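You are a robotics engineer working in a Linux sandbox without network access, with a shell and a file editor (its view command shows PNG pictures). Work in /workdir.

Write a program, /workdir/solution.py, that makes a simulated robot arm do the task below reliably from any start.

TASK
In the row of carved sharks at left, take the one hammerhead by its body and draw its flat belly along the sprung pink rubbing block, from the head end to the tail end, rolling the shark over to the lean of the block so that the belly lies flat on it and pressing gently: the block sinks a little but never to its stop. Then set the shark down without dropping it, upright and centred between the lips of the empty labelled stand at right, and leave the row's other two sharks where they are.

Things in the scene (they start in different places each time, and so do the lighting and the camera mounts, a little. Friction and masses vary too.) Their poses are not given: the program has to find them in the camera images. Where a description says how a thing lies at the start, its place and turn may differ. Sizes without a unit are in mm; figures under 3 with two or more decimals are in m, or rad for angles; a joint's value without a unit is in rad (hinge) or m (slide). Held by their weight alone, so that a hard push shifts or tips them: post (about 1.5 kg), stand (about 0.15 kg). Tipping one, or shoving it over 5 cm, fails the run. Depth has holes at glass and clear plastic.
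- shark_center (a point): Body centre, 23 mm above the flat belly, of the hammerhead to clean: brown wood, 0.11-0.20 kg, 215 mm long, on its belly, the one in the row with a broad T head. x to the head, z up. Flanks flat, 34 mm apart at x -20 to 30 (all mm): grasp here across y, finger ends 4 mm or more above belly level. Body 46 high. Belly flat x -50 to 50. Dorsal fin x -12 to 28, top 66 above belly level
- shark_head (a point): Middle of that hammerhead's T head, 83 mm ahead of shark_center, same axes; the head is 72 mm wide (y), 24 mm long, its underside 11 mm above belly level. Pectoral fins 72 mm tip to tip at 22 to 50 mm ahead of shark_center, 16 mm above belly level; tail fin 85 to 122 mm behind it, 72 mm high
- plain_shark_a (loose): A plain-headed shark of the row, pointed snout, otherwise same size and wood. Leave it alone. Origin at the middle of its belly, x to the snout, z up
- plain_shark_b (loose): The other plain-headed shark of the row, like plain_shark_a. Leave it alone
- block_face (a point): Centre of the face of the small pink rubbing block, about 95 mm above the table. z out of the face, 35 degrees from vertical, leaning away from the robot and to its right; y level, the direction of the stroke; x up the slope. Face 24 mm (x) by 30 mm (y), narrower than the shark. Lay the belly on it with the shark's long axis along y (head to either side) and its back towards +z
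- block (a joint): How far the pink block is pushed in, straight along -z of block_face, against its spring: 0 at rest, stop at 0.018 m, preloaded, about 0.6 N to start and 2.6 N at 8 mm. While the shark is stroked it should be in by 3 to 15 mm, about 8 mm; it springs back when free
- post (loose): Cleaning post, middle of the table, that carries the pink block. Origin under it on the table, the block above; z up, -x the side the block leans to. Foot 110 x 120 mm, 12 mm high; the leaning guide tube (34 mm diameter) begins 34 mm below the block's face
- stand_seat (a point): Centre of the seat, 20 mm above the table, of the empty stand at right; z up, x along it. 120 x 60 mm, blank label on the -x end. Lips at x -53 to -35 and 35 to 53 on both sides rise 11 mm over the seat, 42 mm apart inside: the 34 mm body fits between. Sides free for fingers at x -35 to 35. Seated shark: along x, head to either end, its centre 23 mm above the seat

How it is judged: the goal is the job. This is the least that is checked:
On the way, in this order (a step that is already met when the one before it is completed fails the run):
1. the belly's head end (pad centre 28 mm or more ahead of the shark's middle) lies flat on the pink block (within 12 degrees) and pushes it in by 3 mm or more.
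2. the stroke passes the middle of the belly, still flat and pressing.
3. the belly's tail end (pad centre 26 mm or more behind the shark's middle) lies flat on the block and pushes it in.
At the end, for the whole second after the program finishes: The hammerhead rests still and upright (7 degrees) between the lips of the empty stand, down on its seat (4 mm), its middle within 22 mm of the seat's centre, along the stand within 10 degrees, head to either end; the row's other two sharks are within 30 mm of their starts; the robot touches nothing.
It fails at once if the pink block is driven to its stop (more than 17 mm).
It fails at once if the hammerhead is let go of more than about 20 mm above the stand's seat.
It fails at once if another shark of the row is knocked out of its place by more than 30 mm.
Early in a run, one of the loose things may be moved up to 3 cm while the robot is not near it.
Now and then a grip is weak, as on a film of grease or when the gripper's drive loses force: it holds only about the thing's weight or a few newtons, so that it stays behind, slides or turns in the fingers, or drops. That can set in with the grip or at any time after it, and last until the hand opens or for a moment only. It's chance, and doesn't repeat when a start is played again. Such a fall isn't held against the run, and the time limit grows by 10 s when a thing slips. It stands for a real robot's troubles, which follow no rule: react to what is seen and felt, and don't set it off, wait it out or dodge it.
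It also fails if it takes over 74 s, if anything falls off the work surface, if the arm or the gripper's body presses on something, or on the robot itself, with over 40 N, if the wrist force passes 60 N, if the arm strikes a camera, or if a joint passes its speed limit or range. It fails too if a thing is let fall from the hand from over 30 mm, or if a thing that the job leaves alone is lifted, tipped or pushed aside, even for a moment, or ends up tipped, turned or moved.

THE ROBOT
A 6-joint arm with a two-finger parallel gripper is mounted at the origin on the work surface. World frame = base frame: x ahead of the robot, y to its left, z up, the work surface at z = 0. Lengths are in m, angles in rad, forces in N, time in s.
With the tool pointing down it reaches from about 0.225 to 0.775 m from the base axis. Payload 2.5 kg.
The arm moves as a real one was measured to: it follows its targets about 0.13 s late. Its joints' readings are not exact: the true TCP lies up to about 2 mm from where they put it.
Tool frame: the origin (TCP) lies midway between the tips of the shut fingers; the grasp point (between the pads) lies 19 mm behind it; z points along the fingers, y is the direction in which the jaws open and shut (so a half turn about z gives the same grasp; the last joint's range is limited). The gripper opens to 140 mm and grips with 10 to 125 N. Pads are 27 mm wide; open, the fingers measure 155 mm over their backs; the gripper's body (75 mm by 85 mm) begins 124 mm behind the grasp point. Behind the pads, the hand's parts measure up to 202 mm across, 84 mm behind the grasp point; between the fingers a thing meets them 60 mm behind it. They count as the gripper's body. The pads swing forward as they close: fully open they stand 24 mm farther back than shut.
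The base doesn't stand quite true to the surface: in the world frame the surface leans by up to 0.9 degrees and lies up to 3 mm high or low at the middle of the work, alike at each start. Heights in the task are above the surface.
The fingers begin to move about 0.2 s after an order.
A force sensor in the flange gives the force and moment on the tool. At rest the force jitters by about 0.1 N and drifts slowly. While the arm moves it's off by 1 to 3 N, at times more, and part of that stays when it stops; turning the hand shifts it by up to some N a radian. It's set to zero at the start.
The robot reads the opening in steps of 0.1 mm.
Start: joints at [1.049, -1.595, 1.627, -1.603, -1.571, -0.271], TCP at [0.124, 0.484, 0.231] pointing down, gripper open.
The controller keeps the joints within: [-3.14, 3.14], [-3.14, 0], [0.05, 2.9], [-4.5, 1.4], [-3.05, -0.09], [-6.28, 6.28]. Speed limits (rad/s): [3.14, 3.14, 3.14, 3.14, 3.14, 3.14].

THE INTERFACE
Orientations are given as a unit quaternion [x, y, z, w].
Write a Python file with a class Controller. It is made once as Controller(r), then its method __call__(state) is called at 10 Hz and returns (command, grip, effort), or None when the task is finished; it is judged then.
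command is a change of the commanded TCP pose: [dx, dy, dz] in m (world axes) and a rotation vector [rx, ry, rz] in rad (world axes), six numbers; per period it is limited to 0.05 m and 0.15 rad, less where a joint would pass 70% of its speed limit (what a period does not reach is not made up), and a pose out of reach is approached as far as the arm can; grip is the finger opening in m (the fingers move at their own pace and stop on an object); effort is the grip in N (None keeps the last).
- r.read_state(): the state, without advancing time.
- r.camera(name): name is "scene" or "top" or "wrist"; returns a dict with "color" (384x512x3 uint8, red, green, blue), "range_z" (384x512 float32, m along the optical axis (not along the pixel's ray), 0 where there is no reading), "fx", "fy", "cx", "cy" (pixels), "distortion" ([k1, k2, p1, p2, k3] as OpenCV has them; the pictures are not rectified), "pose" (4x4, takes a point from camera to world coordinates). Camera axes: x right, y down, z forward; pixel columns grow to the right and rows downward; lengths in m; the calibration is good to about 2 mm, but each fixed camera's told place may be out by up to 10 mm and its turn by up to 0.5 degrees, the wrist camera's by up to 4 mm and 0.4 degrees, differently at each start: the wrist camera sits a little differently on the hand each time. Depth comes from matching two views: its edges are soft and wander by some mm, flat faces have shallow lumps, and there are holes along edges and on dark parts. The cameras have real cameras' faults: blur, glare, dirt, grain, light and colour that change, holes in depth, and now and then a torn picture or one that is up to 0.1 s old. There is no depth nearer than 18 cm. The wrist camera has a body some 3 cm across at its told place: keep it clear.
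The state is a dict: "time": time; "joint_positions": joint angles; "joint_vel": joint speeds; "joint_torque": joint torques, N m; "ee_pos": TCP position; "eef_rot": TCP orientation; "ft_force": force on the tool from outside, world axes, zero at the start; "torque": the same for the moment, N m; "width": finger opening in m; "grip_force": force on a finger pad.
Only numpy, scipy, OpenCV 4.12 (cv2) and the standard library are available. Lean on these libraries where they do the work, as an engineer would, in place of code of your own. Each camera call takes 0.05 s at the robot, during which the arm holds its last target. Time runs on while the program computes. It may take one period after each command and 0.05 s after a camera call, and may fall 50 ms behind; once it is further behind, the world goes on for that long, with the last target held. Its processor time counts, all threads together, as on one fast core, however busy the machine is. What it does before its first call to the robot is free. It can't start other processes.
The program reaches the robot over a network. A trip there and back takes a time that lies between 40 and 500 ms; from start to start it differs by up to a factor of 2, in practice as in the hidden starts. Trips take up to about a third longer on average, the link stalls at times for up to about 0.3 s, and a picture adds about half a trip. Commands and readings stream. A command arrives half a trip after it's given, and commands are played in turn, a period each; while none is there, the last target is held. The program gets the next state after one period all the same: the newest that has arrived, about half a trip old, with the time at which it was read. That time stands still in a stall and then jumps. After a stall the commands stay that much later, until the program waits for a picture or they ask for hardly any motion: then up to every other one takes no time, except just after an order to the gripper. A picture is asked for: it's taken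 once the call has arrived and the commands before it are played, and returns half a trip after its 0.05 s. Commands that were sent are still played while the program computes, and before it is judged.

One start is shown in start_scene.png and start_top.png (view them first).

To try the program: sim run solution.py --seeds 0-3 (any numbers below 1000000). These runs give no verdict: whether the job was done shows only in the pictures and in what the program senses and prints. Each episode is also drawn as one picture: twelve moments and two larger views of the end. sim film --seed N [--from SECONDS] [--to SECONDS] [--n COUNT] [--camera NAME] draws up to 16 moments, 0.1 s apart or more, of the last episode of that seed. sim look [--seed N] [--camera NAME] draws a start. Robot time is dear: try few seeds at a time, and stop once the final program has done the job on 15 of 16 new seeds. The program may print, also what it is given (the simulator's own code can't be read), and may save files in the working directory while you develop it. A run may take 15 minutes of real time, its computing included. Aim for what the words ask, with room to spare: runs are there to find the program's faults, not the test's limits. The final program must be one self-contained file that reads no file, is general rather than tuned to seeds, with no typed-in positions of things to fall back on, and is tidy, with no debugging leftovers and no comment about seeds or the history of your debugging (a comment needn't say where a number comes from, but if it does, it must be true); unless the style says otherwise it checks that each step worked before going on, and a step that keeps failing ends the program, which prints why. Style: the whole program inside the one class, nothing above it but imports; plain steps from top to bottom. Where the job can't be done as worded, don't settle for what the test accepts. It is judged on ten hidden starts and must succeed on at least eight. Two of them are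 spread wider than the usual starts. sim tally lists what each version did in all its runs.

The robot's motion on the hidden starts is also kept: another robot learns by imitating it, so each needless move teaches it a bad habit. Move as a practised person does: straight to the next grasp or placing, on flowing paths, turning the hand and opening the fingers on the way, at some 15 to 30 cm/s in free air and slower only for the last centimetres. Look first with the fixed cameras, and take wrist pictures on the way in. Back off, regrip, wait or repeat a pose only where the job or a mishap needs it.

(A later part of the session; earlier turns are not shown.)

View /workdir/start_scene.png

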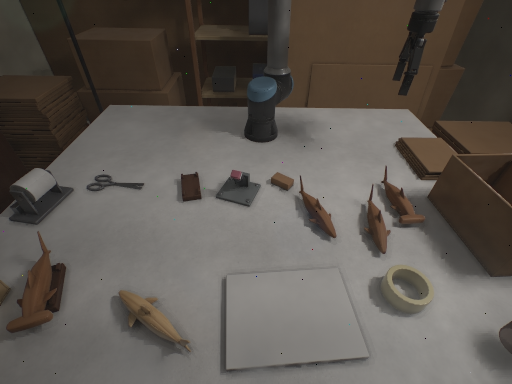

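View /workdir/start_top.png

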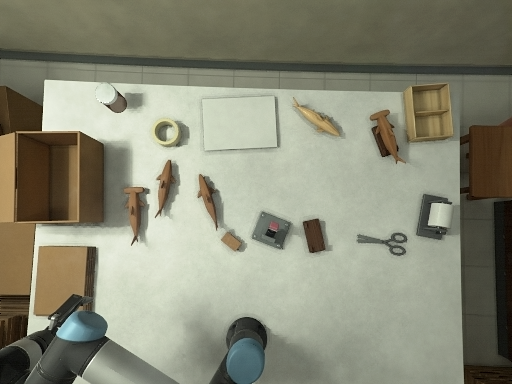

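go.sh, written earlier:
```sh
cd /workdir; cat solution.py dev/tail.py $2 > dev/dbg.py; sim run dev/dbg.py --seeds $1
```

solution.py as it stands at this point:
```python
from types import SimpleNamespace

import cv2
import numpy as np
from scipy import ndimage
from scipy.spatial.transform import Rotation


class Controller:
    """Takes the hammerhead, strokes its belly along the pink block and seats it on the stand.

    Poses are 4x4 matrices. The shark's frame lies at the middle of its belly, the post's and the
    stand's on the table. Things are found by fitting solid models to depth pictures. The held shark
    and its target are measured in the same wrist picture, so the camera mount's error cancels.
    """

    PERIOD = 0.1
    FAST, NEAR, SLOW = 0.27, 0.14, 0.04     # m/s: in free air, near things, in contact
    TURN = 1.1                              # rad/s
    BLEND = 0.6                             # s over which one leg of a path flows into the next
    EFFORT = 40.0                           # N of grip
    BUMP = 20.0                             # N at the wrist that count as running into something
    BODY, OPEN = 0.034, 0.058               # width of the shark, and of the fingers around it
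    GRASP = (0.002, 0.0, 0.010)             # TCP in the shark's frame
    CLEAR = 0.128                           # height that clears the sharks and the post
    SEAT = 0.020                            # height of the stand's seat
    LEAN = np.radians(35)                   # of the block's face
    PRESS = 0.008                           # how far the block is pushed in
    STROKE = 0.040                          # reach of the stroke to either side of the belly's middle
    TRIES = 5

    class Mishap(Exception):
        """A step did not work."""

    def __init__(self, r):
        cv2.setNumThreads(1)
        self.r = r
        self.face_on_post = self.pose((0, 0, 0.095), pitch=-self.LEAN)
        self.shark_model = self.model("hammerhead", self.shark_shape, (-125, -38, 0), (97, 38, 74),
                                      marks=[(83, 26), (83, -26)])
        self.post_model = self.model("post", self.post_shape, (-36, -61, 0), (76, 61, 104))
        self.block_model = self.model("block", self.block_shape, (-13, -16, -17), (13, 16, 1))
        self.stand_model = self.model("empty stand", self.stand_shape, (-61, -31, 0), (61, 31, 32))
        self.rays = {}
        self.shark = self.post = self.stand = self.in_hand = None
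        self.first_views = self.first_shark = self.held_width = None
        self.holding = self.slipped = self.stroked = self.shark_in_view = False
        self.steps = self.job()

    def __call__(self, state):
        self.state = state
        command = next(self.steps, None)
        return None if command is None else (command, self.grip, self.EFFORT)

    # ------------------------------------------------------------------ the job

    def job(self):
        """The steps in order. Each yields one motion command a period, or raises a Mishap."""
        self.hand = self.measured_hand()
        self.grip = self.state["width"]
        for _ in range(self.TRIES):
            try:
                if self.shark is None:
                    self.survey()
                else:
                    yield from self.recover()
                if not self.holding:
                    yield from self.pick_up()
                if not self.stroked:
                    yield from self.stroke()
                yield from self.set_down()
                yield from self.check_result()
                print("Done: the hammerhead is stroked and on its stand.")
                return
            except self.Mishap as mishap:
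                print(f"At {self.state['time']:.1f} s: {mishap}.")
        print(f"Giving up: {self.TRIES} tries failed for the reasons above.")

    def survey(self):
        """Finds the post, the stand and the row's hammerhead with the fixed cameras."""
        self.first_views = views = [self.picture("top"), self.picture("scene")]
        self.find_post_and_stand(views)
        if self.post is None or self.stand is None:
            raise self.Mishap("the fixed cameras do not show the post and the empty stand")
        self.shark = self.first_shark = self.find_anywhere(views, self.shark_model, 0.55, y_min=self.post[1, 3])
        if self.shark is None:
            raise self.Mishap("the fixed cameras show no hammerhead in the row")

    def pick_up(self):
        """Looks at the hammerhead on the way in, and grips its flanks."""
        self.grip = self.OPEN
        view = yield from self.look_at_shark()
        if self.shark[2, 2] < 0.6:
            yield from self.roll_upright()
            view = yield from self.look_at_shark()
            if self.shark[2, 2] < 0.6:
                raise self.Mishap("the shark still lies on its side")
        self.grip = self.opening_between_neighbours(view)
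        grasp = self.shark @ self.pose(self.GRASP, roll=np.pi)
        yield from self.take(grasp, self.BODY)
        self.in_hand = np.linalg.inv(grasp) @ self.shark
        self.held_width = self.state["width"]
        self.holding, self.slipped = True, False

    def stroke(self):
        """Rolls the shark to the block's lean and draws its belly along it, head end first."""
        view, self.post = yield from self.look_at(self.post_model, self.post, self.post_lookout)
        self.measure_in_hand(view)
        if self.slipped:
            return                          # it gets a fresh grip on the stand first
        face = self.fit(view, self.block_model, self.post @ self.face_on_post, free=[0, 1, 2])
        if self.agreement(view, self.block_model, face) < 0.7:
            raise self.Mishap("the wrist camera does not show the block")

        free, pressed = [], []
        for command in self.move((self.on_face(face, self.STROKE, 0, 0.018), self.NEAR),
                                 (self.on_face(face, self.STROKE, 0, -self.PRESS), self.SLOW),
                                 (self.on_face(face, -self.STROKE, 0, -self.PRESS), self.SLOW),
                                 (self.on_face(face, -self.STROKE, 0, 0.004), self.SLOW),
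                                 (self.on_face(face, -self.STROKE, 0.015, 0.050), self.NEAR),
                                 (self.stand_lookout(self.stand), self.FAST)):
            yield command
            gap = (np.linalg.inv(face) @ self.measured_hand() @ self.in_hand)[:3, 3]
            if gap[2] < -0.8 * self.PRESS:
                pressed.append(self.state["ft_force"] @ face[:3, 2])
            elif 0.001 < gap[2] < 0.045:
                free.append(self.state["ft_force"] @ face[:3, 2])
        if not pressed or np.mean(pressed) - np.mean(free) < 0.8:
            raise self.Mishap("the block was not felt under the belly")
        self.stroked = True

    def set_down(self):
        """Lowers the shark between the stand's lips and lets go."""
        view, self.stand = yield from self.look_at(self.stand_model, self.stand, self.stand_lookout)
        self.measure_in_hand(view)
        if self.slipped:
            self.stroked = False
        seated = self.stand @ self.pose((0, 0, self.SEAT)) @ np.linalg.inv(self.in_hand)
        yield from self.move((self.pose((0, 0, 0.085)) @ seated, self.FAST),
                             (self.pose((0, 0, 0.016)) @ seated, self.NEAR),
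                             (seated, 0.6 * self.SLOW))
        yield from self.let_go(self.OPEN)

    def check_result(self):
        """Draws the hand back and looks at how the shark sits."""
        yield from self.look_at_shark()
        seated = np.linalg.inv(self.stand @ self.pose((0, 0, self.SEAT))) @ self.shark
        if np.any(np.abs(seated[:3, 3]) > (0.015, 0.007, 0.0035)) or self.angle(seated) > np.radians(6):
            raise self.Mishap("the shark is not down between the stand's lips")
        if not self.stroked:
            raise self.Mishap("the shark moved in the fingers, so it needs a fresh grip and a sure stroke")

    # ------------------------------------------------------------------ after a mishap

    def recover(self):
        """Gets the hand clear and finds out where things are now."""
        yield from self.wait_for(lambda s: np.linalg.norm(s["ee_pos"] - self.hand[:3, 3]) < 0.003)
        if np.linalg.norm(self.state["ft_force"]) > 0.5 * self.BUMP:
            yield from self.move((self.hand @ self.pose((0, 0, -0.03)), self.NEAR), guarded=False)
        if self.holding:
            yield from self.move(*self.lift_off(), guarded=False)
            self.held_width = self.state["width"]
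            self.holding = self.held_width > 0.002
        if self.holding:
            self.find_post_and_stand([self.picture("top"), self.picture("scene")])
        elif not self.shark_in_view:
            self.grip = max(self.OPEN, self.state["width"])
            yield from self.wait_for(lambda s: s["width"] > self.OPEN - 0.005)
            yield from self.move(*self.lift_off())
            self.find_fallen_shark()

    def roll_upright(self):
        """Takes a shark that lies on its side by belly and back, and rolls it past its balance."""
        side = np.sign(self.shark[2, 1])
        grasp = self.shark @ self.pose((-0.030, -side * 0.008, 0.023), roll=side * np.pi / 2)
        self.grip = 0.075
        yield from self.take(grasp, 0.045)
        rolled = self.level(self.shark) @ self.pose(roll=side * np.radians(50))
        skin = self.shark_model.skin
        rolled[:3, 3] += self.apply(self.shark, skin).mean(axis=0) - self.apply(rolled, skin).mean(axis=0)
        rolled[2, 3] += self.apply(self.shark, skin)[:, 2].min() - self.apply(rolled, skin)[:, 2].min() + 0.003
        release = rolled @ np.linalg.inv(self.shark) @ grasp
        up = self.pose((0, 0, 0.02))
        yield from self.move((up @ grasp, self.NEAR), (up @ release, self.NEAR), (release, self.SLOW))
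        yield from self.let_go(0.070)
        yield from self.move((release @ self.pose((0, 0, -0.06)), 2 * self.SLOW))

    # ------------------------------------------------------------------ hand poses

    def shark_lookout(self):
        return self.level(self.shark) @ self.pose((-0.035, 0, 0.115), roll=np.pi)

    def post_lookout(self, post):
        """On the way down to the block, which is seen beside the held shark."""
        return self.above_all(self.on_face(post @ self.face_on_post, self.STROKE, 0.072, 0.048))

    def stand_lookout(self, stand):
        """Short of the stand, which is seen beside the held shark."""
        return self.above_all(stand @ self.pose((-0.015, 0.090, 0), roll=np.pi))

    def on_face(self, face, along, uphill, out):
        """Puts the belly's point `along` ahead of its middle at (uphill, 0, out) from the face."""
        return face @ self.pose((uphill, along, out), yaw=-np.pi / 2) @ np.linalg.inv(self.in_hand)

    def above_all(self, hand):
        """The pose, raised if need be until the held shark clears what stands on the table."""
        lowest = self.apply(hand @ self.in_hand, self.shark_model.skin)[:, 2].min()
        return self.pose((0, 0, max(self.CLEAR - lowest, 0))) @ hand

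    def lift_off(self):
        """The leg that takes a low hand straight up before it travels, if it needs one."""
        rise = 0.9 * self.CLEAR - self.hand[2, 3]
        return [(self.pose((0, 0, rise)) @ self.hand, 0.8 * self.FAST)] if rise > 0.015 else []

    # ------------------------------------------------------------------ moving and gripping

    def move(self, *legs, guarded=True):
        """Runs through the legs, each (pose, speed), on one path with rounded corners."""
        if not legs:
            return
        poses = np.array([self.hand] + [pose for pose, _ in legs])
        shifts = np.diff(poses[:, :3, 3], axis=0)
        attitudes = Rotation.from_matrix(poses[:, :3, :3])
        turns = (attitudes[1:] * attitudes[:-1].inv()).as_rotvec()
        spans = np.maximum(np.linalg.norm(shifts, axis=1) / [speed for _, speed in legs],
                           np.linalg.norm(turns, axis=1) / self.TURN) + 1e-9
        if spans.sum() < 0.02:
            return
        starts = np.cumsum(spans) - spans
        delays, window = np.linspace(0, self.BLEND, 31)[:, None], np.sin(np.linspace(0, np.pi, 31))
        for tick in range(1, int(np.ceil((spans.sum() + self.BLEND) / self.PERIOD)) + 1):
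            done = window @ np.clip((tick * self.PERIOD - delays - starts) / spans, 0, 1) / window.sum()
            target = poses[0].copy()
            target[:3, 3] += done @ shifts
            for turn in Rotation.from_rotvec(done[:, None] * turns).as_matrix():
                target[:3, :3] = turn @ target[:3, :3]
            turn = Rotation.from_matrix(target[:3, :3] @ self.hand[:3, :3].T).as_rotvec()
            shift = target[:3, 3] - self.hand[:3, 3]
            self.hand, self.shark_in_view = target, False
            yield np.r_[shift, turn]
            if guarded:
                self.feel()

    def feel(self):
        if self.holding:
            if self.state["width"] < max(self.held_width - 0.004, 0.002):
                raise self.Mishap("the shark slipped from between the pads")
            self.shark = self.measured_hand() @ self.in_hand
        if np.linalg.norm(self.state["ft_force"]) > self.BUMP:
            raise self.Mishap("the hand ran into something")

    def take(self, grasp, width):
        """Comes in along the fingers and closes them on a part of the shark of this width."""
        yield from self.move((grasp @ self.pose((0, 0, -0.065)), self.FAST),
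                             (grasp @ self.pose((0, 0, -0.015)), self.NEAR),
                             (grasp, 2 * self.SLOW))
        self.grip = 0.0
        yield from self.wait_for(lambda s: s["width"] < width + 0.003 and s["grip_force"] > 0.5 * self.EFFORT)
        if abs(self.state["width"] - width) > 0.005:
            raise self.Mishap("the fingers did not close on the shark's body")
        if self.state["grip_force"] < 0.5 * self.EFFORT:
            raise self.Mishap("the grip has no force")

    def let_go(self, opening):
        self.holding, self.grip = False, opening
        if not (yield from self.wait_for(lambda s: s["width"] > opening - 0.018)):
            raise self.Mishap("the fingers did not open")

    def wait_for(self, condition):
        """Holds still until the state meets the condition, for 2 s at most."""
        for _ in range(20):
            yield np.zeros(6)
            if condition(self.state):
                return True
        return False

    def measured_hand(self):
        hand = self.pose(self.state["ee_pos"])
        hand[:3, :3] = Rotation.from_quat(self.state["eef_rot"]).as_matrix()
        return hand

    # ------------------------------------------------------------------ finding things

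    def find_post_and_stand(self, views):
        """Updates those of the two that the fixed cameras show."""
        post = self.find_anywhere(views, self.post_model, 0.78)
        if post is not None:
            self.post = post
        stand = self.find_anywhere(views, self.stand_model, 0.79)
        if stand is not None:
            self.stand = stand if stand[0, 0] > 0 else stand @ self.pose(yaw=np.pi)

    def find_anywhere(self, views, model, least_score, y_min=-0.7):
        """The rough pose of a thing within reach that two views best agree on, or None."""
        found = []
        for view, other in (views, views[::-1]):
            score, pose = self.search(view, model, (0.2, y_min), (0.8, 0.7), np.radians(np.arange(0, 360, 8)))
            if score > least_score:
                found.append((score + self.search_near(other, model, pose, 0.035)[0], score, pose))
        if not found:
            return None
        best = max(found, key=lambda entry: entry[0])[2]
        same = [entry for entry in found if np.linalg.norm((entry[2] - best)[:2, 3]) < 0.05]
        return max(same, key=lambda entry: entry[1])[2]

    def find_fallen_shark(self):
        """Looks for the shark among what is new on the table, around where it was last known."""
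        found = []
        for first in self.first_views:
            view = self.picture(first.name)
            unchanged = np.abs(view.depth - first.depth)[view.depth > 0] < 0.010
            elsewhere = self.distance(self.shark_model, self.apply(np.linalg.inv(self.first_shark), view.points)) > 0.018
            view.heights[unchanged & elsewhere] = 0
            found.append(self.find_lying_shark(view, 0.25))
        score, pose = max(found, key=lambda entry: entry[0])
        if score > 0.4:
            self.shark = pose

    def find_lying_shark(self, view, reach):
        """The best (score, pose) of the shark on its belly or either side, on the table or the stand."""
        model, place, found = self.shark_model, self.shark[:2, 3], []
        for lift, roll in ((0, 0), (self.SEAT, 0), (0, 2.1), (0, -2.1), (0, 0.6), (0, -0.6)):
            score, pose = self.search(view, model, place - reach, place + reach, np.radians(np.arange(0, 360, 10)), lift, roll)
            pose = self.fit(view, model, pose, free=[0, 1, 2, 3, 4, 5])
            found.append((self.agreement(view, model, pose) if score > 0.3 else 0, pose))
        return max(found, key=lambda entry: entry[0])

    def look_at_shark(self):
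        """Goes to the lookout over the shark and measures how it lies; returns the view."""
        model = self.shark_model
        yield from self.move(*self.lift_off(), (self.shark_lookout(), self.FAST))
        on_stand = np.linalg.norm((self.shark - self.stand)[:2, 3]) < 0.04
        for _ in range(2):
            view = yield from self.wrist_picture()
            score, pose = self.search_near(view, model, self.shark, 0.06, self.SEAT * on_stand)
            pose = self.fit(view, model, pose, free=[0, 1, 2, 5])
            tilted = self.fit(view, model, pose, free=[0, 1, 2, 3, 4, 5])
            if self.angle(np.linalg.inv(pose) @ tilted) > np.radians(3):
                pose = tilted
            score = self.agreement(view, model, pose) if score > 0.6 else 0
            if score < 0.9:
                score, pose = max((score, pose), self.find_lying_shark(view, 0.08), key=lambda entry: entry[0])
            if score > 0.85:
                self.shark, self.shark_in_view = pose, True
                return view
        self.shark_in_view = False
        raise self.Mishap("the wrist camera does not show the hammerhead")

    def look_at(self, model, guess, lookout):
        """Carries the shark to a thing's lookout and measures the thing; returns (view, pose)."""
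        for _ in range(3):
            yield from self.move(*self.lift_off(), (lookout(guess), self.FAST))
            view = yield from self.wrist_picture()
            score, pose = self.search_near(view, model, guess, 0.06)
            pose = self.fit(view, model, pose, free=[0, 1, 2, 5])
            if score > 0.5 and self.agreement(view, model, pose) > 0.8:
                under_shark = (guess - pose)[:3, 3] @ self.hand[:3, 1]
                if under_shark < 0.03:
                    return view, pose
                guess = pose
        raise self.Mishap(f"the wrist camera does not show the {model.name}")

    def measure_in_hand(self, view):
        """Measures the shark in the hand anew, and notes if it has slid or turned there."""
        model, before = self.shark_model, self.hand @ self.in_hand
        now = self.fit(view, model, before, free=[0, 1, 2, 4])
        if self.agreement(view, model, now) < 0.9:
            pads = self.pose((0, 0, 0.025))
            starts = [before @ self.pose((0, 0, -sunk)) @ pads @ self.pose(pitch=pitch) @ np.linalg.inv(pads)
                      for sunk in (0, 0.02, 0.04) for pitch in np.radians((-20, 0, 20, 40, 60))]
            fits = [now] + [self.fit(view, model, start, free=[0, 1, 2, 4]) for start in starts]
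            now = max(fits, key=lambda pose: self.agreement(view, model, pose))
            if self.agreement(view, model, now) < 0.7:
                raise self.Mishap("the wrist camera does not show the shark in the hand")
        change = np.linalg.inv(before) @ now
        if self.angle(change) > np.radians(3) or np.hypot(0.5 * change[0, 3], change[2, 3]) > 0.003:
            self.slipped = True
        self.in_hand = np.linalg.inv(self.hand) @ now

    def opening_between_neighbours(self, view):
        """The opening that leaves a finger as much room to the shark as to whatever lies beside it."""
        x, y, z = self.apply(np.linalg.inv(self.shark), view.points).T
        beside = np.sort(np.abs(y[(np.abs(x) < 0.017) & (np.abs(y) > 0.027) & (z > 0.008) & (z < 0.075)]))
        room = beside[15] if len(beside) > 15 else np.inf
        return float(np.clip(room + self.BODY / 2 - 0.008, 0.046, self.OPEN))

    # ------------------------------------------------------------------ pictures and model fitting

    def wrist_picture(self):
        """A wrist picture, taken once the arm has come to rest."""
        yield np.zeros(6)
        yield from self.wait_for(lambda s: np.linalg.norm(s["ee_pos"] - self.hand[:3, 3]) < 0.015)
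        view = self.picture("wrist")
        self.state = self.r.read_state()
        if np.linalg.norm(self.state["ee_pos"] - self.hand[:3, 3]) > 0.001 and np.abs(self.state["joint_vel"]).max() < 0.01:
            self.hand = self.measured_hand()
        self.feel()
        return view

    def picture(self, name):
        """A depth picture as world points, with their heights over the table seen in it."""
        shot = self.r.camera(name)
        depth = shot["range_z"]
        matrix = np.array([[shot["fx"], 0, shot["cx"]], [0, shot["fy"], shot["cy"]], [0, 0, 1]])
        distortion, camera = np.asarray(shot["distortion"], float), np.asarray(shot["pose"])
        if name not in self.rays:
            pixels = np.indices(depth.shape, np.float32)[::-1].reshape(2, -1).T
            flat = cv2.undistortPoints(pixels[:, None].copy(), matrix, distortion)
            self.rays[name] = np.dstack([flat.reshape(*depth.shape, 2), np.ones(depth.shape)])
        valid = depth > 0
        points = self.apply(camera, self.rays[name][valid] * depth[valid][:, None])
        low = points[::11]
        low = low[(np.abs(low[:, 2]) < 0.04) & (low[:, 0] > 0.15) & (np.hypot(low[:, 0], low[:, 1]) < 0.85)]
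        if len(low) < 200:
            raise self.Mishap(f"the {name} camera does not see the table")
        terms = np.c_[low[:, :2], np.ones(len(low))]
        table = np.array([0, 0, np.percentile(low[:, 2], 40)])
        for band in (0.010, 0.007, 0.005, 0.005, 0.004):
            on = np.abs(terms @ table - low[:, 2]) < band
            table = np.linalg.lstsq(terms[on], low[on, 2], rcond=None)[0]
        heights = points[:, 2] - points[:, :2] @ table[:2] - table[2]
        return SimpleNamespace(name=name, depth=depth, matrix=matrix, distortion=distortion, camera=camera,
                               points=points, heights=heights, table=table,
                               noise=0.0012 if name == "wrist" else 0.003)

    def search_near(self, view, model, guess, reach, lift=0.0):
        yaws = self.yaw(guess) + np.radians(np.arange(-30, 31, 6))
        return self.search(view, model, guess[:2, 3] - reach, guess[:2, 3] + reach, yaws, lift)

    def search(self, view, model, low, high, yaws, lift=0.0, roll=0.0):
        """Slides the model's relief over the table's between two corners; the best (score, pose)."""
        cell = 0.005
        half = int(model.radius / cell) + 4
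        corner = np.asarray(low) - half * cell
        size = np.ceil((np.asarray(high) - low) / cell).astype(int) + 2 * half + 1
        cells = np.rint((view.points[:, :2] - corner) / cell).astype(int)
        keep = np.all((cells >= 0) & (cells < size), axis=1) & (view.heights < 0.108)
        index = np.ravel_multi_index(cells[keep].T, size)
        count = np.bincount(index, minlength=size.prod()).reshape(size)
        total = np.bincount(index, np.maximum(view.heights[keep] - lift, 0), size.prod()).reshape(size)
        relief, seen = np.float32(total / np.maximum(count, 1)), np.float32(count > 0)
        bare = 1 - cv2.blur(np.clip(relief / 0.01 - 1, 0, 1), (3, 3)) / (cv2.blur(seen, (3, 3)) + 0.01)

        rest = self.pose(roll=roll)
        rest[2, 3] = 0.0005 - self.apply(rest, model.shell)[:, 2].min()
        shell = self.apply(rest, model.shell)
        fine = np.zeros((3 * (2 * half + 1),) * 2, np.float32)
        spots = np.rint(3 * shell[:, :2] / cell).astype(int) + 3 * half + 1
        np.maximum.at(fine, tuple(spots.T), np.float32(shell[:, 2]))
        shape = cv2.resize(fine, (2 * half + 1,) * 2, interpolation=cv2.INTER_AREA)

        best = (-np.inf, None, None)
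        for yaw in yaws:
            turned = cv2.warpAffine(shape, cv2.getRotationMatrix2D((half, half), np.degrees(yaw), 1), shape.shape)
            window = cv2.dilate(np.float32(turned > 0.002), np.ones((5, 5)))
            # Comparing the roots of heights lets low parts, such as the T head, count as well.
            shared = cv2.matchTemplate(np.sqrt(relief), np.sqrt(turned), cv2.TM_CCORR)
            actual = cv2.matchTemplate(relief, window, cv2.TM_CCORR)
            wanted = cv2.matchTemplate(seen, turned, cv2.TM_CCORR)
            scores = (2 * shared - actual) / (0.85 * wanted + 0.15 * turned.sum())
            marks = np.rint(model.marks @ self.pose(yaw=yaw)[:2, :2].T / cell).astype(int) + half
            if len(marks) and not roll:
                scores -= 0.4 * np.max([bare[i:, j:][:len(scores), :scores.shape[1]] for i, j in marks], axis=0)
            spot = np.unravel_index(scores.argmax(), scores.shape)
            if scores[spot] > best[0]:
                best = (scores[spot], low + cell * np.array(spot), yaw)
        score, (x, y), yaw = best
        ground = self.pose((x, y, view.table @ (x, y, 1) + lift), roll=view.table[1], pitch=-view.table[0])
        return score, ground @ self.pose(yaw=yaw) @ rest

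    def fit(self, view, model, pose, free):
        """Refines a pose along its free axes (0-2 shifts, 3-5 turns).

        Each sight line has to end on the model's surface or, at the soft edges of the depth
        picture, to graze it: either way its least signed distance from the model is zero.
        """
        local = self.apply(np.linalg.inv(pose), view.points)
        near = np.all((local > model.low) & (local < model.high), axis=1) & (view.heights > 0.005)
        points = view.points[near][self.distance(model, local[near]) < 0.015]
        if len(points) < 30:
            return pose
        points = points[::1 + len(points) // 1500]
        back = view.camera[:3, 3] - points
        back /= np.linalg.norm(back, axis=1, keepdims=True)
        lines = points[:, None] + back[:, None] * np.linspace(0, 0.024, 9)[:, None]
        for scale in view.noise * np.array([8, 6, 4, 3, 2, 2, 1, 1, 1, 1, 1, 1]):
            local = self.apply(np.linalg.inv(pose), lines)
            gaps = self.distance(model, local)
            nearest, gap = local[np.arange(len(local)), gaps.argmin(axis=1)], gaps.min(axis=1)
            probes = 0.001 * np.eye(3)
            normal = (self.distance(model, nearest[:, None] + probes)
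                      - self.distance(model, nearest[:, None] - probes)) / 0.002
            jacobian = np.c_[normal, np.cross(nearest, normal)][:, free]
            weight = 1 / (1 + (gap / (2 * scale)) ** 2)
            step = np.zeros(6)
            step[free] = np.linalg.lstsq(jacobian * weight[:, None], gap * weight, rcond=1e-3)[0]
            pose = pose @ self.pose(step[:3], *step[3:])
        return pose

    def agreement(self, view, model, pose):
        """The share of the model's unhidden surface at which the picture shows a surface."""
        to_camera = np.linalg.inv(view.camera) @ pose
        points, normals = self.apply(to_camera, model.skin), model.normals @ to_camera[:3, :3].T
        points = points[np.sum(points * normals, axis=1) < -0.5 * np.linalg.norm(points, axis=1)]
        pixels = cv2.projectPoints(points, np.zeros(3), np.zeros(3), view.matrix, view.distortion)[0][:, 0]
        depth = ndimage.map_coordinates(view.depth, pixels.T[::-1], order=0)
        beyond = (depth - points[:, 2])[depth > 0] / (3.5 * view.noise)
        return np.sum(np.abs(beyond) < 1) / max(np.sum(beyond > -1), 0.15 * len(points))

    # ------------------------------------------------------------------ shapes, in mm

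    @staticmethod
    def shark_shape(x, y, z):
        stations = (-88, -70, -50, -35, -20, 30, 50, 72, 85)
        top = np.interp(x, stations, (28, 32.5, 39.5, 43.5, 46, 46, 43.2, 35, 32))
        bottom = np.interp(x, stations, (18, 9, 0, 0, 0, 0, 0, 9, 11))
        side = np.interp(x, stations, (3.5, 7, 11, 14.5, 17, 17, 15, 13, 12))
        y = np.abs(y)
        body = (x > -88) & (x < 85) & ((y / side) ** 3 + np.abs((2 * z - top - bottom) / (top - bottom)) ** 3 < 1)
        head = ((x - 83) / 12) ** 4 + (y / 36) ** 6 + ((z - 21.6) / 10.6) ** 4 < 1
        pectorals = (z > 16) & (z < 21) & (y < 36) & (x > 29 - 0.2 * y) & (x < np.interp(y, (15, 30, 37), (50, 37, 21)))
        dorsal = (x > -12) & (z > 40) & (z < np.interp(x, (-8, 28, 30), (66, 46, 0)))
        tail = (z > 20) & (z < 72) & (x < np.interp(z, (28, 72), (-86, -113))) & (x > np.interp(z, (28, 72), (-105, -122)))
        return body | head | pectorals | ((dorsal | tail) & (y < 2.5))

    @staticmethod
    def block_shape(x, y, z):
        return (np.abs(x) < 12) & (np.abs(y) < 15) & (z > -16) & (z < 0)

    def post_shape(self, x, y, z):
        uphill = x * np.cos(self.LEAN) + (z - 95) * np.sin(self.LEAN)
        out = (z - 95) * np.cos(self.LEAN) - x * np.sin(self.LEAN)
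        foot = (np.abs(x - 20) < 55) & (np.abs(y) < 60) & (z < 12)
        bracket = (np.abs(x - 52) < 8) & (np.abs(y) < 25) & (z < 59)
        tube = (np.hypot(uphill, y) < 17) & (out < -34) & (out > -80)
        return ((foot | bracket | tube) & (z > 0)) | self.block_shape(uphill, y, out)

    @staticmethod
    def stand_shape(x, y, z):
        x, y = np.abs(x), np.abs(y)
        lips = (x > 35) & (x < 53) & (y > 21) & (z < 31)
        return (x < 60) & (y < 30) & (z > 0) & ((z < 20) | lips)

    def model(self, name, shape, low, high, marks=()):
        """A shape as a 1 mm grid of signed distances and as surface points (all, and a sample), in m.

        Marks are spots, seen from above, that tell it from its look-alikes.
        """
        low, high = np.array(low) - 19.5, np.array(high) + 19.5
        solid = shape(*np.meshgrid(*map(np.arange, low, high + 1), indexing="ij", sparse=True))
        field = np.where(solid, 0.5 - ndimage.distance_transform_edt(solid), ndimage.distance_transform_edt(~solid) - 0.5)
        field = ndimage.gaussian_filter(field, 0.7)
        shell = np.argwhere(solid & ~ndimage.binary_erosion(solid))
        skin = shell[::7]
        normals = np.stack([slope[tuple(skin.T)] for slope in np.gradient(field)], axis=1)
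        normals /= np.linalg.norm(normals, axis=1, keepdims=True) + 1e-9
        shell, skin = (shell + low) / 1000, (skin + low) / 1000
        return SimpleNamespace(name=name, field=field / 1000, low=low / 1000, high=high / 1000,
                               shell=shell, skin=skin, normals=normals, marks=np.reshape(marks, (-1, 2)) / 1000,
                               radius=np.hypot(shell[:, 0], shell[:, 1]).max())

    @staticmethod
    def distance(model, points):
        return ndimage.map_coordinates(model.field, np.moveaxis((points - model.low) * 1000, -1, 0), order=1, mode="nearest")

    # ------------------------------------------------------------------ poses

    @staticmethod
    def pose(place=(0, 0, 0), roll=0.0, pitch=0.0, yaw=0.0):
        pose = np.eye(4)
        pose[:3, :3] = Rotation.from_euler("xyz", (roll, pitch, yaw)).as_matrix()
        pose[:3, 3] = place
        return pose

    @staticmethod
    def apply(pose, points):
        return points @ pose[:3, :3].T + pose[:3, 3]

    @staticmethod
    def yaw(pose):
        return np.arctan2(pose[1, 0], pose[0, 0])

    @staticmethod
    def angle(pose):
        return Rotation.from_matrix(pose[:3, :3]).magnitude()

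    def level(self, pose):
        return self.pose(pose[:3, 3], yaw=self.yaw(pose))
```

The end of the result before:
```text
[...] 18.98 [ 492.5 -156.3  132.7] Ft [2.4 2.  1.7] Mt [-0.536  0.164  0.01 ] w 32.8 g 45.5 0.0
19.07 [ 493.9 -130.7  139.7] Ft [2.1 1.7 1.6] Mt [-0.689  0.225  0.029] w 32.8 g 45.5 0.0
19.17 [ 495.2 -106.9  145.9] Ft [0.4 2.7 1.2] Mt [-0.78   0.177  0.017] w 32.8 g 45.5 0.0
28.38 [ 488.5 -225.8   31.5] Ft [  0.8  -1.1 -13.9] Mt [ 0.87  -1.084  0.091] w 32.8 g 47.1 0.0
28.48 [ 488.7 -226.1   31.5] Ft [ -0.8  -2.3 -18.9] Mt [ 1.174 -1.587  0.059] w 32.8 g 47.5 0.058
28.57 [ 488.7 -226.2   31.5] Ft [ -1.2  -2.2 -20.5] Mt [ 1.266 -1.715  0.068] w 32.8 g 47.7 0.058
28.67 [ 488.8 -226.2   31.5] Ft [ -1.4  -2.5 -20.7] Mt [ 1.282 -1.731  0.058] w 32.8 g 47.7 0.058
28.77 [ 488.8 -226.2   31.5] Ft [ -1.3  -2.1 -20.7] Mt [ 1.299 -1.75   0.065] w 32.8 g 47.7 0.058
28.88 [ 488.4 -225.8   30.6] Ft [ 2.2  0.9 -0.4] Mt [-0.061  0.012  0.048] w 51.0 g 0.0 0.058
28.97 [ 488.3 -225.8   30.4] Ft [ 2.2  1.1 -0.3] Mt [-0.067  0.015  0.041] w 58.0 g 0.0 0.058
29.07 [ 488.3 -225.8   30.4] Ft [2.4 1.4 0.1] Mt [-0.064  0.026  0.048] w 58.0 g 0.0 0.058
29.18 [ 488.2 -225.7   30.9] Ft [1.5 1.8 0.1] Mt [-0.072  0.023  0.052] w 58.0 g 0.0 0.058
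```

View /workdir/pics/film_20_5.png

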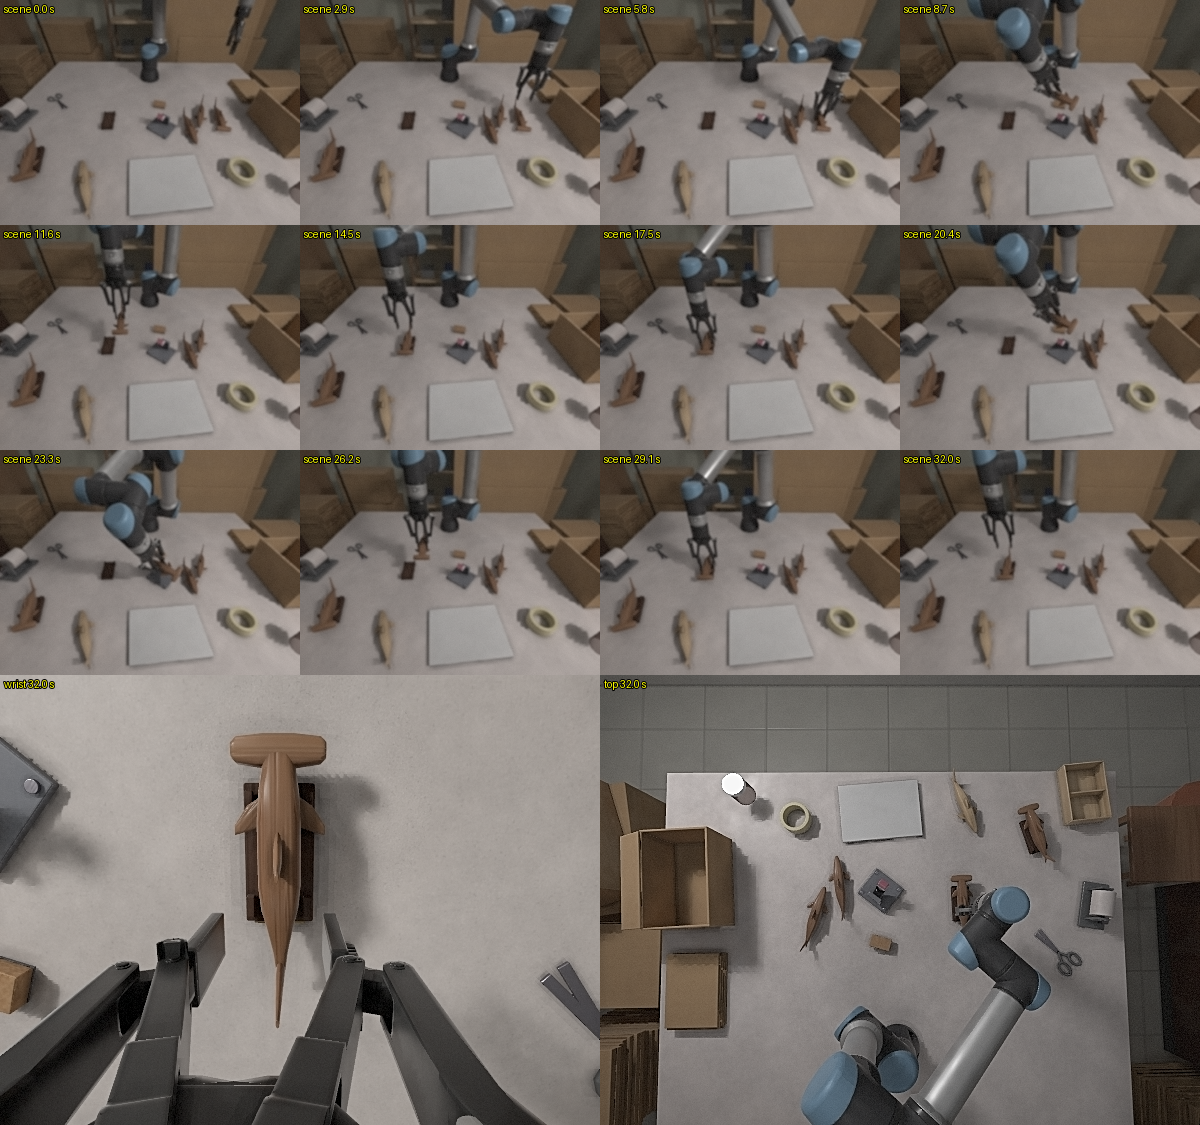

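```bash
cd /workdir; python3 - <<'E'
s=open('solution.py').read()
def rep(a,b):
    global s
    assert a in s,a
    s=s.replace(a,b)
def between(a,b,new):
    global s
    i=s.index(a); j=s.index(b,i); s=s[:i]+new+s[j:]
rep("TRIES = 5","TRIES = 6")
rep("""                if not self.stroked:
                    yield from self.stroke()""","""                if not self.stroked and self.grip_is_firm():
                    yield from self.stroke()""")
between("        self.shark = self.post = self.stand = self.in_hand","        self.steps =",'''        self.shark = self.post = self.stand = None          # latest known poses
        self.first_views = self.first_shark = None          # the table, and the shark's pose, at the start
        self.shark_view = None                              # picture of the shark from where the hand is now
        self.picked_from = self.in_hand = self.held = None  # shark's pose before and in the grip; gripper's state
        self.holding = self.stroked = False
''')
between("        view = yield from self.look_at_shark()\n        if self.shark[2, 2]","    def check_result",'''        yield from self.look_at_shark()
        if self.shark[2, 2] < 0.6:
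            yield from self.roll_upright()
            yield from self.look_at_shark()
            if self.shark[2, 2] < 0.6:
                raise self.Mishap("the shark still lies on its side")
        self.grip = self.opening_between_neighbours(self.shark_view)
        grasp = self.shark @ self.pose(self.GRASP, roll=np.pi)
        yield from self.take(grasp, self.BODY)
        self.picked_from, self.in_hand = self.shark, np.linalg.inv(grasp) @ self.shark
        self.holding, self.held = True, self.state

    def stroke(self):
        """Rolls the shark to the block's lean and draws its belly along it, head end first."""
        view, self.post = yield from self.look_at(self.post_model, self.post, self.post_lookout)
        self.measure_in_hand(view)
        if not self.grip_is_firm():
            return                          # it gets a fresh grip on the stand first
        face = self.fit(view, self.block_model, self.post @ self.face_on_post, free=[0, 1, 2])
        if self.agreement(view, self.block_model, face) < 0.7:
            raise self.Mishap("the wrist camera does not show the block")

        free, pressed, finished = [], [], False
        for command in self.move((self.on_face(face, self.STROKE, 0, 0.018), self.NEAR),
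                                 (self.on_face(face, self.STROKE, 0, -self.PRESS), self.SLOW),
                                 (self.on_face(face, -self.STROKE, 0, -self.PRESS), self.SLOW),
                                 (self.on_face(face, -self.STROKE, 0, 0.002), self.SLOW),
                                 (self.on_face(face, -self.STROKE, 0.022, 0.038), self.NEAR),
                                 (self.stand_lookout(self.stand), self.FAST)):
            yield command
            uphill, along, out = (np.linalg.inv(face) @ self.measured_hand() @ self.in_hand)[:3, 3]
            push = self.state["ft_force"] @ face[:3, 2]
            if not finished:
                if self.grip_changed():
                    raise self.Mishap("the grip gave way at the block")
                if out < -0.8 * self.PRESS:
                    pressed.append(push)
                finished = along < -0.9 * self.STROKE
            if 0.001 < out < 0.035 and abs(uphill) < 0.04:
                free.append(push)
        if len(pressed) < 2 or not free or min(map(np.mean, np.array_split(pressed, 2))) - np.mean(free) < 1.0:
            raise self.Mishap("the block was not felt all along the belly")
        self.stroked = True

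    def set_down(self):
        """Lowers the shark between the stand's lips and lets go."""
        view, self.stand = yield from self.look_at(self.stand_model, self.stand, self.stand_lookout)
        gave_way_after_stroke = self.grip_changed()
        if self.measure_in_hand(view) and not gave_way_after_stroke:
            self.stroked = False            # it may have moved while it lay on the block
        seated = self.stand @ self.pose((0, 0, self.SEAT + 0.0004)) @ np.linalg.inv(self.in_hand)
        for command in self.move((self.pose((0, 0, 0.090)) @ seated, self.FAST),
                                 (self.pose((0, 0, 0.016)) @ seated, self.NEAR),
                                 (seated, 0.6 * self.SLOW)):
            yield command
            if self.grip_changed() and self.hand[2, 3] > seated[2, 3] + 0.001:
                raise self.Mishap("the grip gave way over the stand")
        yield from self.let_go(self.OPEN)

''')
rep("the shark moved in the fingers, so it needs a fresh grip and a sure stroke","the grip was not firm, so the stroke is still to be done with a fresh one")
between("    def recover","    def roll_upright",'''    def recover(self):
        """Gets the hand clear, finds out where the shark is, and puts it back if barely lifted."""
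        if np.linalg.norm(self.state["ft_force"]) > 0.6 * self.BUMP:
            yield from self.move((self.measured_hand() @ self.pose((0, 0, -0.02)), self.NEAR), guarded=False)
        yield from self.come_to_rest()
        if self.holding and self.state["width"] > 0.002:
            self.measure_in_hand((yield from self.wrist_picture()))
            if self.over_pick_up() and not self.stroked and not self.grip_is_firm():
                back = self.pose((0, 0, 0.001)) @ self.picked_from @ np.linalg.inv(self.in_hand)
                above = self.pose((0, 0, np.clip(self.hand[2, 3] - back[2, 3], 0, 0.016))) @ back
                yield from self.move((above, self.NEAR), (back, 0.6 * self.SLOW))
                yield from self.let_go(self.OPEN)
        elif self.shark_view is None:
            yield from self.let_go(max(self.OPEN, self.state["width"] + 0.01))
            yield from self.move(*self.lift_off())
            self.find_fallen_shark()

''')
between("    def above_all","    # ------------------------------------------------------------------ moving",'''    def above_all(self, hand):
        """The pose, raised if need be until the held shark clears what stands on the table."""
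        return self.pose((0, 0, max(self.CLEAR - self.lowest(hand), 0))) @ hand

    def lift_off(self):
        """The leg that takes a low hand straight up before it travels, if it needs one."""
        rise = self.CLEAR - 0.02 - self.lowest(self.hand)
        return [(self.pose((0, 0, rise)) @ self.hand, 0.8 * self.FAST)] if rise > 0.01 else []

    def lowest(self, hand):
        """The height of the finger tips or, if it is held, of the shark's lowest point."""
        return self.apply(hand @ self.in_hand, self.shark_model.skin)[:, 2].min() if self.holding else hand[2, 3]

    def over_pick_up(self):
        return np.linalg.norm((self.hand - self.picked_from)[:2, 3]) < 0.02

''')
rep("self.hand, self.shark_in_view = target, False","self.hand, self.shark_view = target, None")
between("    def feel","    def take",'''    def feel(self):
        if self.holding:
            if self.state["width"] <= 0.002:
                raise self.Mishap("the shark slipped out of the fingers")
            self.shark = self.measured_hand() @ self.in_hand
        if np.linalg.norm(self.state["ft_force"]) > self.BUMP:
            raise self.Mishap("the hand ran into something")

    def grip_changed(self):
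        """Whether the fingers' force or opening has changed since the shark was last measured."""
        return (abs(self.state["grip_force"] - self.held["grip_force"]) > 0.1 * self.EFFORT
                or abs(self.state["width"] - self.held["width"]) > 0.0005)

    def grip_is_firm(self):
        """Whether the pads press hard, and about where they belong on the flanks."""
        astray = self.in_hand @ self.pose(self.GRASP, roll=np.pi)
        return (self.state["grip_force"] > 0.6 * self.EFFORT and self.angle(astray) < np.radians(7)
                and abs(astray[0, 3]) < 0.010 and -0.004 < astray[2, 3] < 0.008)

''')
rep('''s["width"] > opening - 0.018''','''s["width"] > opening - 0.015 and s["grip_force"] < 1''')
rep('''    def wait_for(''','''    def come_to_rest(self):
        yield from self.wait_for(lambda s: np.linalg.norm(s["ee_pos"] - self.hand[:3, 3]) < 0.012
                                 or np.abs(s["joint_vel"]).max() < 0.01)

    def wait_for(''')
rep('''        yield from self.wait_for(lambda s: np.linalg.norm(s["ee_pos"] - self.hand[:3, 3]) < 0.015)\n''','''        yield from self.come_to_rest()\n''')
rep('''measures how it lies; returns the view."""
''','''measures how it lies."""
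        if self.shark_view is not None:
            return
''')
rep('''                self.shark, self.shark_in_view = pose, True
                return view
        self.shark_in_view = False
''','''                self.shark, self.shark_view = pose, view
                return
''')
rep('''            yield from self.move(*self.lift_off(), (lookout(guess), self.FAST))
''','''            for command in self.move(*self.lift_off(), (lookout(guess), self.FAST)):
                yield command
                if self.grip_changed() and self.over_pick_up():
                    raise self.Mishap("the grip gave way on lifting")
''')
rep('''        raise self.Mishap(f"the wrist camera does not show the {model.name}")''','''        self.find_post_and_stand([self.picture("top"), self.picture("scene")])
        raise self.Mishap(f"the wrist camera does not show the {model.name}")''')
rep("anew, and notes if it has","anew, and tells whether it has")
between("        if self.angle(change) > np.radians(3)","\n    def opening_between",'''        turned, slid = np.degrees(self.angle(change)), np.hypot(0.5 * change[0, 3], change[2, 3])
        if turned < 1.5 and slid < 0.002 and not self.grip_changed():
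            now = before @ self.pose((0, change[1, 3], 0))      # only the camera's sideways error shows
        self.in_hand, self.held = np.linalg.inv(self.hand) @ now, self.state
        return turned > 3 or slid > 0.003
''')
open('solution.py','w').write(s)
g=open('dev/go.sh').read().replace("if not pressed or","if len(pressed) < 2");open('dev/go.sh','w').write(g)
E
cat > dev/f.sh <<'E'
grep -v -e 'fit shark 6' -e printed -e drawn -e 'fit post' -e 'fit stand' | cut -c1-150
E
sh dev/go.sh 6-11 | sh dev/f.sh
```

```text
seed 6: ran (21.21 s, 1.03 s of it while the program computed)
  peaks (forces smoothed over 0.04 s; joint_speed as a share of its limit): {'wrist_N': 4.89, 'joint_speed': 0.35}
    file 495106
    3.5 search wrist shark 0.89 [530.0, 390.0, 2.2, -0.0, -0.4, 0.0]
        fit shark 4 d [-1.0, 1.3, 0.4, 0.0, 0.0, -2.6] agree 0.99
        opening 0.058
    9.1 search wrist post 0.93 [565.0, -125.0, 2.9, -0.0, 0.6, 136.0]
        fit shark 4 d [0.1, -1.3, 0.0, -0.0, 0.2, -0.0] agree 0.98
        fit block 3 d [-1.1, -0.3, 0.6, 0.0, 0.0, 0.0] agree 0.97
        PRESS [2.95 2.96 3.1  2.75]
    15.2 search wrist stand 0.96 [630.0, -285.0, 6.3, -0.2, -0.5, -12.0]
        fit shark 4 d [0.1, 0.3, 0.1, 0.0, 0.4, 0.0] agree 0.99
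    19.7 search wrist shark 0.93 [632.9, -285.2, 26.3, -0.2, -0.5, -12.9]
        fit shark 4 d [0.2, -0.6, 0.5, 0.0, 0.0, 0.4] agree 0.98
    Done: the hammerhead is stroked and on its stand.
seed 7: ran (30.86 s, 1.27 s of it while the program computed)
  peaks (forces smoothed over 0.04 s; joint_speed as a share of its limit): {'wrist_N': 3.64, 'joint_speed': 0.43}
    file 917906
    3.3 search wrist shark 0.95 [525.0, 380.0, 0.6, -0.2, -0.3, -8.0]
        fit shark 4 d [-1.0, -1.1, 0.4, 0.0, 0.0, 1.9] agree 0.99
        opening 0.058
    At 5.5 s: the grip gave way on lifting.
        fit shark 4 d [0.3, 0.7, -3.3, -0.0, 0.3, 0.0] agree 0.99
    8.2 search wrist shark 0.95 [523.8, 379.1, 0.6, -0.2, -0.3, -6.1]
        fit shark 4 d [0.1, 1.2, 0.3, 0.0, 0.0, 0.3] agree 0.99
        opening 0.058
    At 10.4 s: the grip gave way on lifting.
        fit shark 4 d [0.4, 0.9, -3.3, -0.0, 0.3, 0.0] agree 1.00
    13.1 search wrist shark 0.95 [524.0, 380.2, 0.6, -0.2, -0.3, -5.8]
        fit shark 4 d [-0.0, 1.3, 0.2, 0.0, 0.0, 0.2] agree 0.99
        opening 0.058
    18.6 search wrist post 0.93 [600.0, -90.0, 3.2, 0.3, 0.8, 168.0]
        fit shark 4 d [0.5, 0.6, 0.2, -0.0, 0.3, -0.0] agree 0.99
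        fit block 3 d [-0.7, -0.4, 0.6, -0.0, 0.0, 0.0] agree 0.95
        PRESS [2.24 2.16 2.19 2.36]
    25.1 search wrist stand 0.92 [580.0, -270.0, 4.6, -0.4, -0.4, -14.0]
        fit shark 4 d [0.2, 0.1, 0.1, 0.0, 0.3, 0.0] agree 0.99
    29.3 search wrist shark 0.94 [583.0, -266.9, 24.3, -0.5, -0.3, -9.6]
        fit shark 4 d [0.2, -0.6, 0.3, -0.0, 0.0, 0.2] agree 0.98
    Done: the hammerhead is stroked and on its stand.
seed 8: ran (21.62 s, 1.08 s of it while the program computed)
  peaks (forces smoothed over 0.04 s; joint_speed as a share of its limit): {'wrist_N': 4.51, 'joint_speed': 0.39}
    file 989464
    3.8 search wrist shark 0.93 [525.0, 220.0, 2.2, -0.5, -0.4, 8.0]
        fit shark 4 d [-0.8, 1.2, 0.3, 0.0, 0.0, -1.4] agree 0.99
        opening 0.058
    At 6.1 s: the grip gave way on lifting.
        fit shark 4 d [-1.3, 0.5, -2.0, 0.0, 2.4, 0.0] agree 1.00
    9.7 search wrist post 0.93 [500.0, -125.0, 3.4, 0.1, 0.9, 136.0]
        fit shark 4 d [0.1, -0.1, 0.1, 0.0, -0.0, 0.0] agree 0.99
        fit block 3 d [-1.0, -0.0, 0.3, -0.0, 0.0, -0.0] agree 0.89
        PRESS [2.7  2.69 2.8  2.61]
    15.6 search wrist stand 0.95 [550.0, -405.0, 6.6, -0.8, -0.2, 16.0]
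        fit shark 4 d [-0.1, 0.4, 0.1, -0.0, 0.1, -0.0] agree 0.99
    20.1 search wrist shark 0.94 [549.3, -401.3, 25.9, -0.9, -0.2, 14.2]
        fit shark 4 d [-0.3, -1.3, 0.2, -0.0, 0.0, 0.1] agree 0.98
    Done: the hammerhead is stroked and on its stand.
seed 9: ran (20.16 s, 0.9 s of it while the program computed)
  peaks (forces smoothed over 0.04 s; joint_speed as a share of its limit): {'wrist_N': 4.75, 'joint_speed': 0.46}
    file 982143
    3.5 search wrist shark 0.93 [535.0, 315.0, 0.4, -0.4, -0.8, 8.0]
        fit shark 4 d [2.6, -0.1, 0.5, 0.0, 0.0, -2.0] agree 0.98
        opening 0.058
    8.3 search wrist post 0.92 [595.0, 0.0, 0.3, -0.1, 0.8, 154.0]
        fit shark 4 d [-1.0, -2.0, 0.2, -0.0, 0.4, 0.0] agree 0.99
        fit block 3 d [-1.2, -0.0, 0.5, 0.0, 0.0, 0.0] agree 0.93
        PRESS [2.65 2.55 2.72 2.67]
    14.3 search wrist stand 0.96 [415.0, -230.0, 2.5, -0.7, -0.6, 12.0]
        fit shark 4 d [-1.1, 0.3, 0.2, -0.0, 0.5, -0.0] agree 0.99
    18.7 search wrist shark 0.94 [414.2, -226.7, 22.2, -0.7, -0.6, 10.1]
        fit shark 4 d [-0.1, -1.5, 0.5, 0.0, 0.0, 0.5] agree 0.98
    Done: the hammerhead is stroked and on its stand.
seed 10: ran (25.44 s, 1.27 s of it while the program computed)
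  peaks (forces smoothed over 0.04 s; joint_speed as a share of its limit): {'wrist_N': 18.59, 'joint_speed': 0.47}
    file 168592
    3.5 search wrist shark 0.95 [505.0, 380.0, -3.5, 0.1, -0.6, -8.0]
        fit shark 4 d [-0.0, 0.6, 0.5, -0.0, 0.0, -0.0] agree 0.99
        opening 0.058
    8.5 search wrist post 0.89 [530.0, 40.0, -0.7, -0.2, 0.5, 136.0]
        fit shark 4 d [-0.3, 2.3, 0.5, -0.0, 0.5, -0.0] agree 0.99
        fit block 3 d [-0.7, -0.5, 0.6, 0.0, 0.0, 0.0] agree 0.94
    At 11.4 s: the grip gave way at the block.
        fit shark 4 d [-1.7, -0.1, 2.4, 0.0, 0.8, 0.0] agree 0.99
    13.6 search wrist post 0.90 [529.7, 40.1, -0.7, -0.2, 0.5, 132.9]
        fit shark 4 d [0.1, 0.1, -0.2, -0.0, -0.0, -0.0] agree 0.99
        fit block 3 d [-0.9, -0.3, 0.6, 0.0, 0.0, 0.0] agree 0.97
        PRESS [3.18 3.26 3.21 3.04]
    19.6 search wrist stand 0.94 [415.0, -250.0, -1.2, -0.2, -0.6, -8.0]
        fit shark 4 d [0.0, 0.4, -0.1, -0.0, 0.0, 0.0] agree 0.99
    23.9 search wrist shark 0.94 [415.7, -251.1, 18.9, -0.3, -0.5, -9.3]
        fit shark 4 d [0.3, -0.6, 0.6, -0.0, 0.0, 0.4] agree 0.99
    Done: the hammerhead is stroked and on its stand.
seed 11: ran (21.14 s, 0.97 s of it while the program computed)
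  peaks (forces smoothed over 0.04 s; joint_speed as a share of its limit): {'wrist_N': 5.81, 'joint_speed': 0.51}
    file 833338
    3.5 search wrist shark 0.89 [380.0, 240.0, -3.4, -0.5, -0.5, -8.0]
        fit shark 4 d [-3.8, 1.2, 0.5, 0.0, 0.0, -2.8] agree 0.98
        opening 0.058
    8.9 search wrist post 0.93 [430.0, -235.0, -1.8, 0.3, 1.0, 152.0]
        fit shark 4 d [-0.2, -1.8, 0.4, 0.0, 0.5, -0.0] agree 0.99
        fit block 3 d [-1.0, -0.4, 0.7, -0.0, 0.0, 0.0] agree 0.96
        PRESS [2.62 2.69 2.92 2.22]
    15.1 search wrist stand 0.97 [460.0, -335.0, 1.0, -1.0, -0.2, 16.0]
        fit shark 4 d [-0.3, 0.2, 0.4, -0.0, 0.5, -0.0] agree 0.99
    19.6 search wrist shark 0.94 [462.7, -333.7, 20.1, -1.0, -0.2, 16.4]
        fit shark 4 d [-0.6, -2.1, 0.5, 0.0, 0.0, 0.6] agree 0.99
    Done: the hammerhead is stroked and on its stand.
6 run
```

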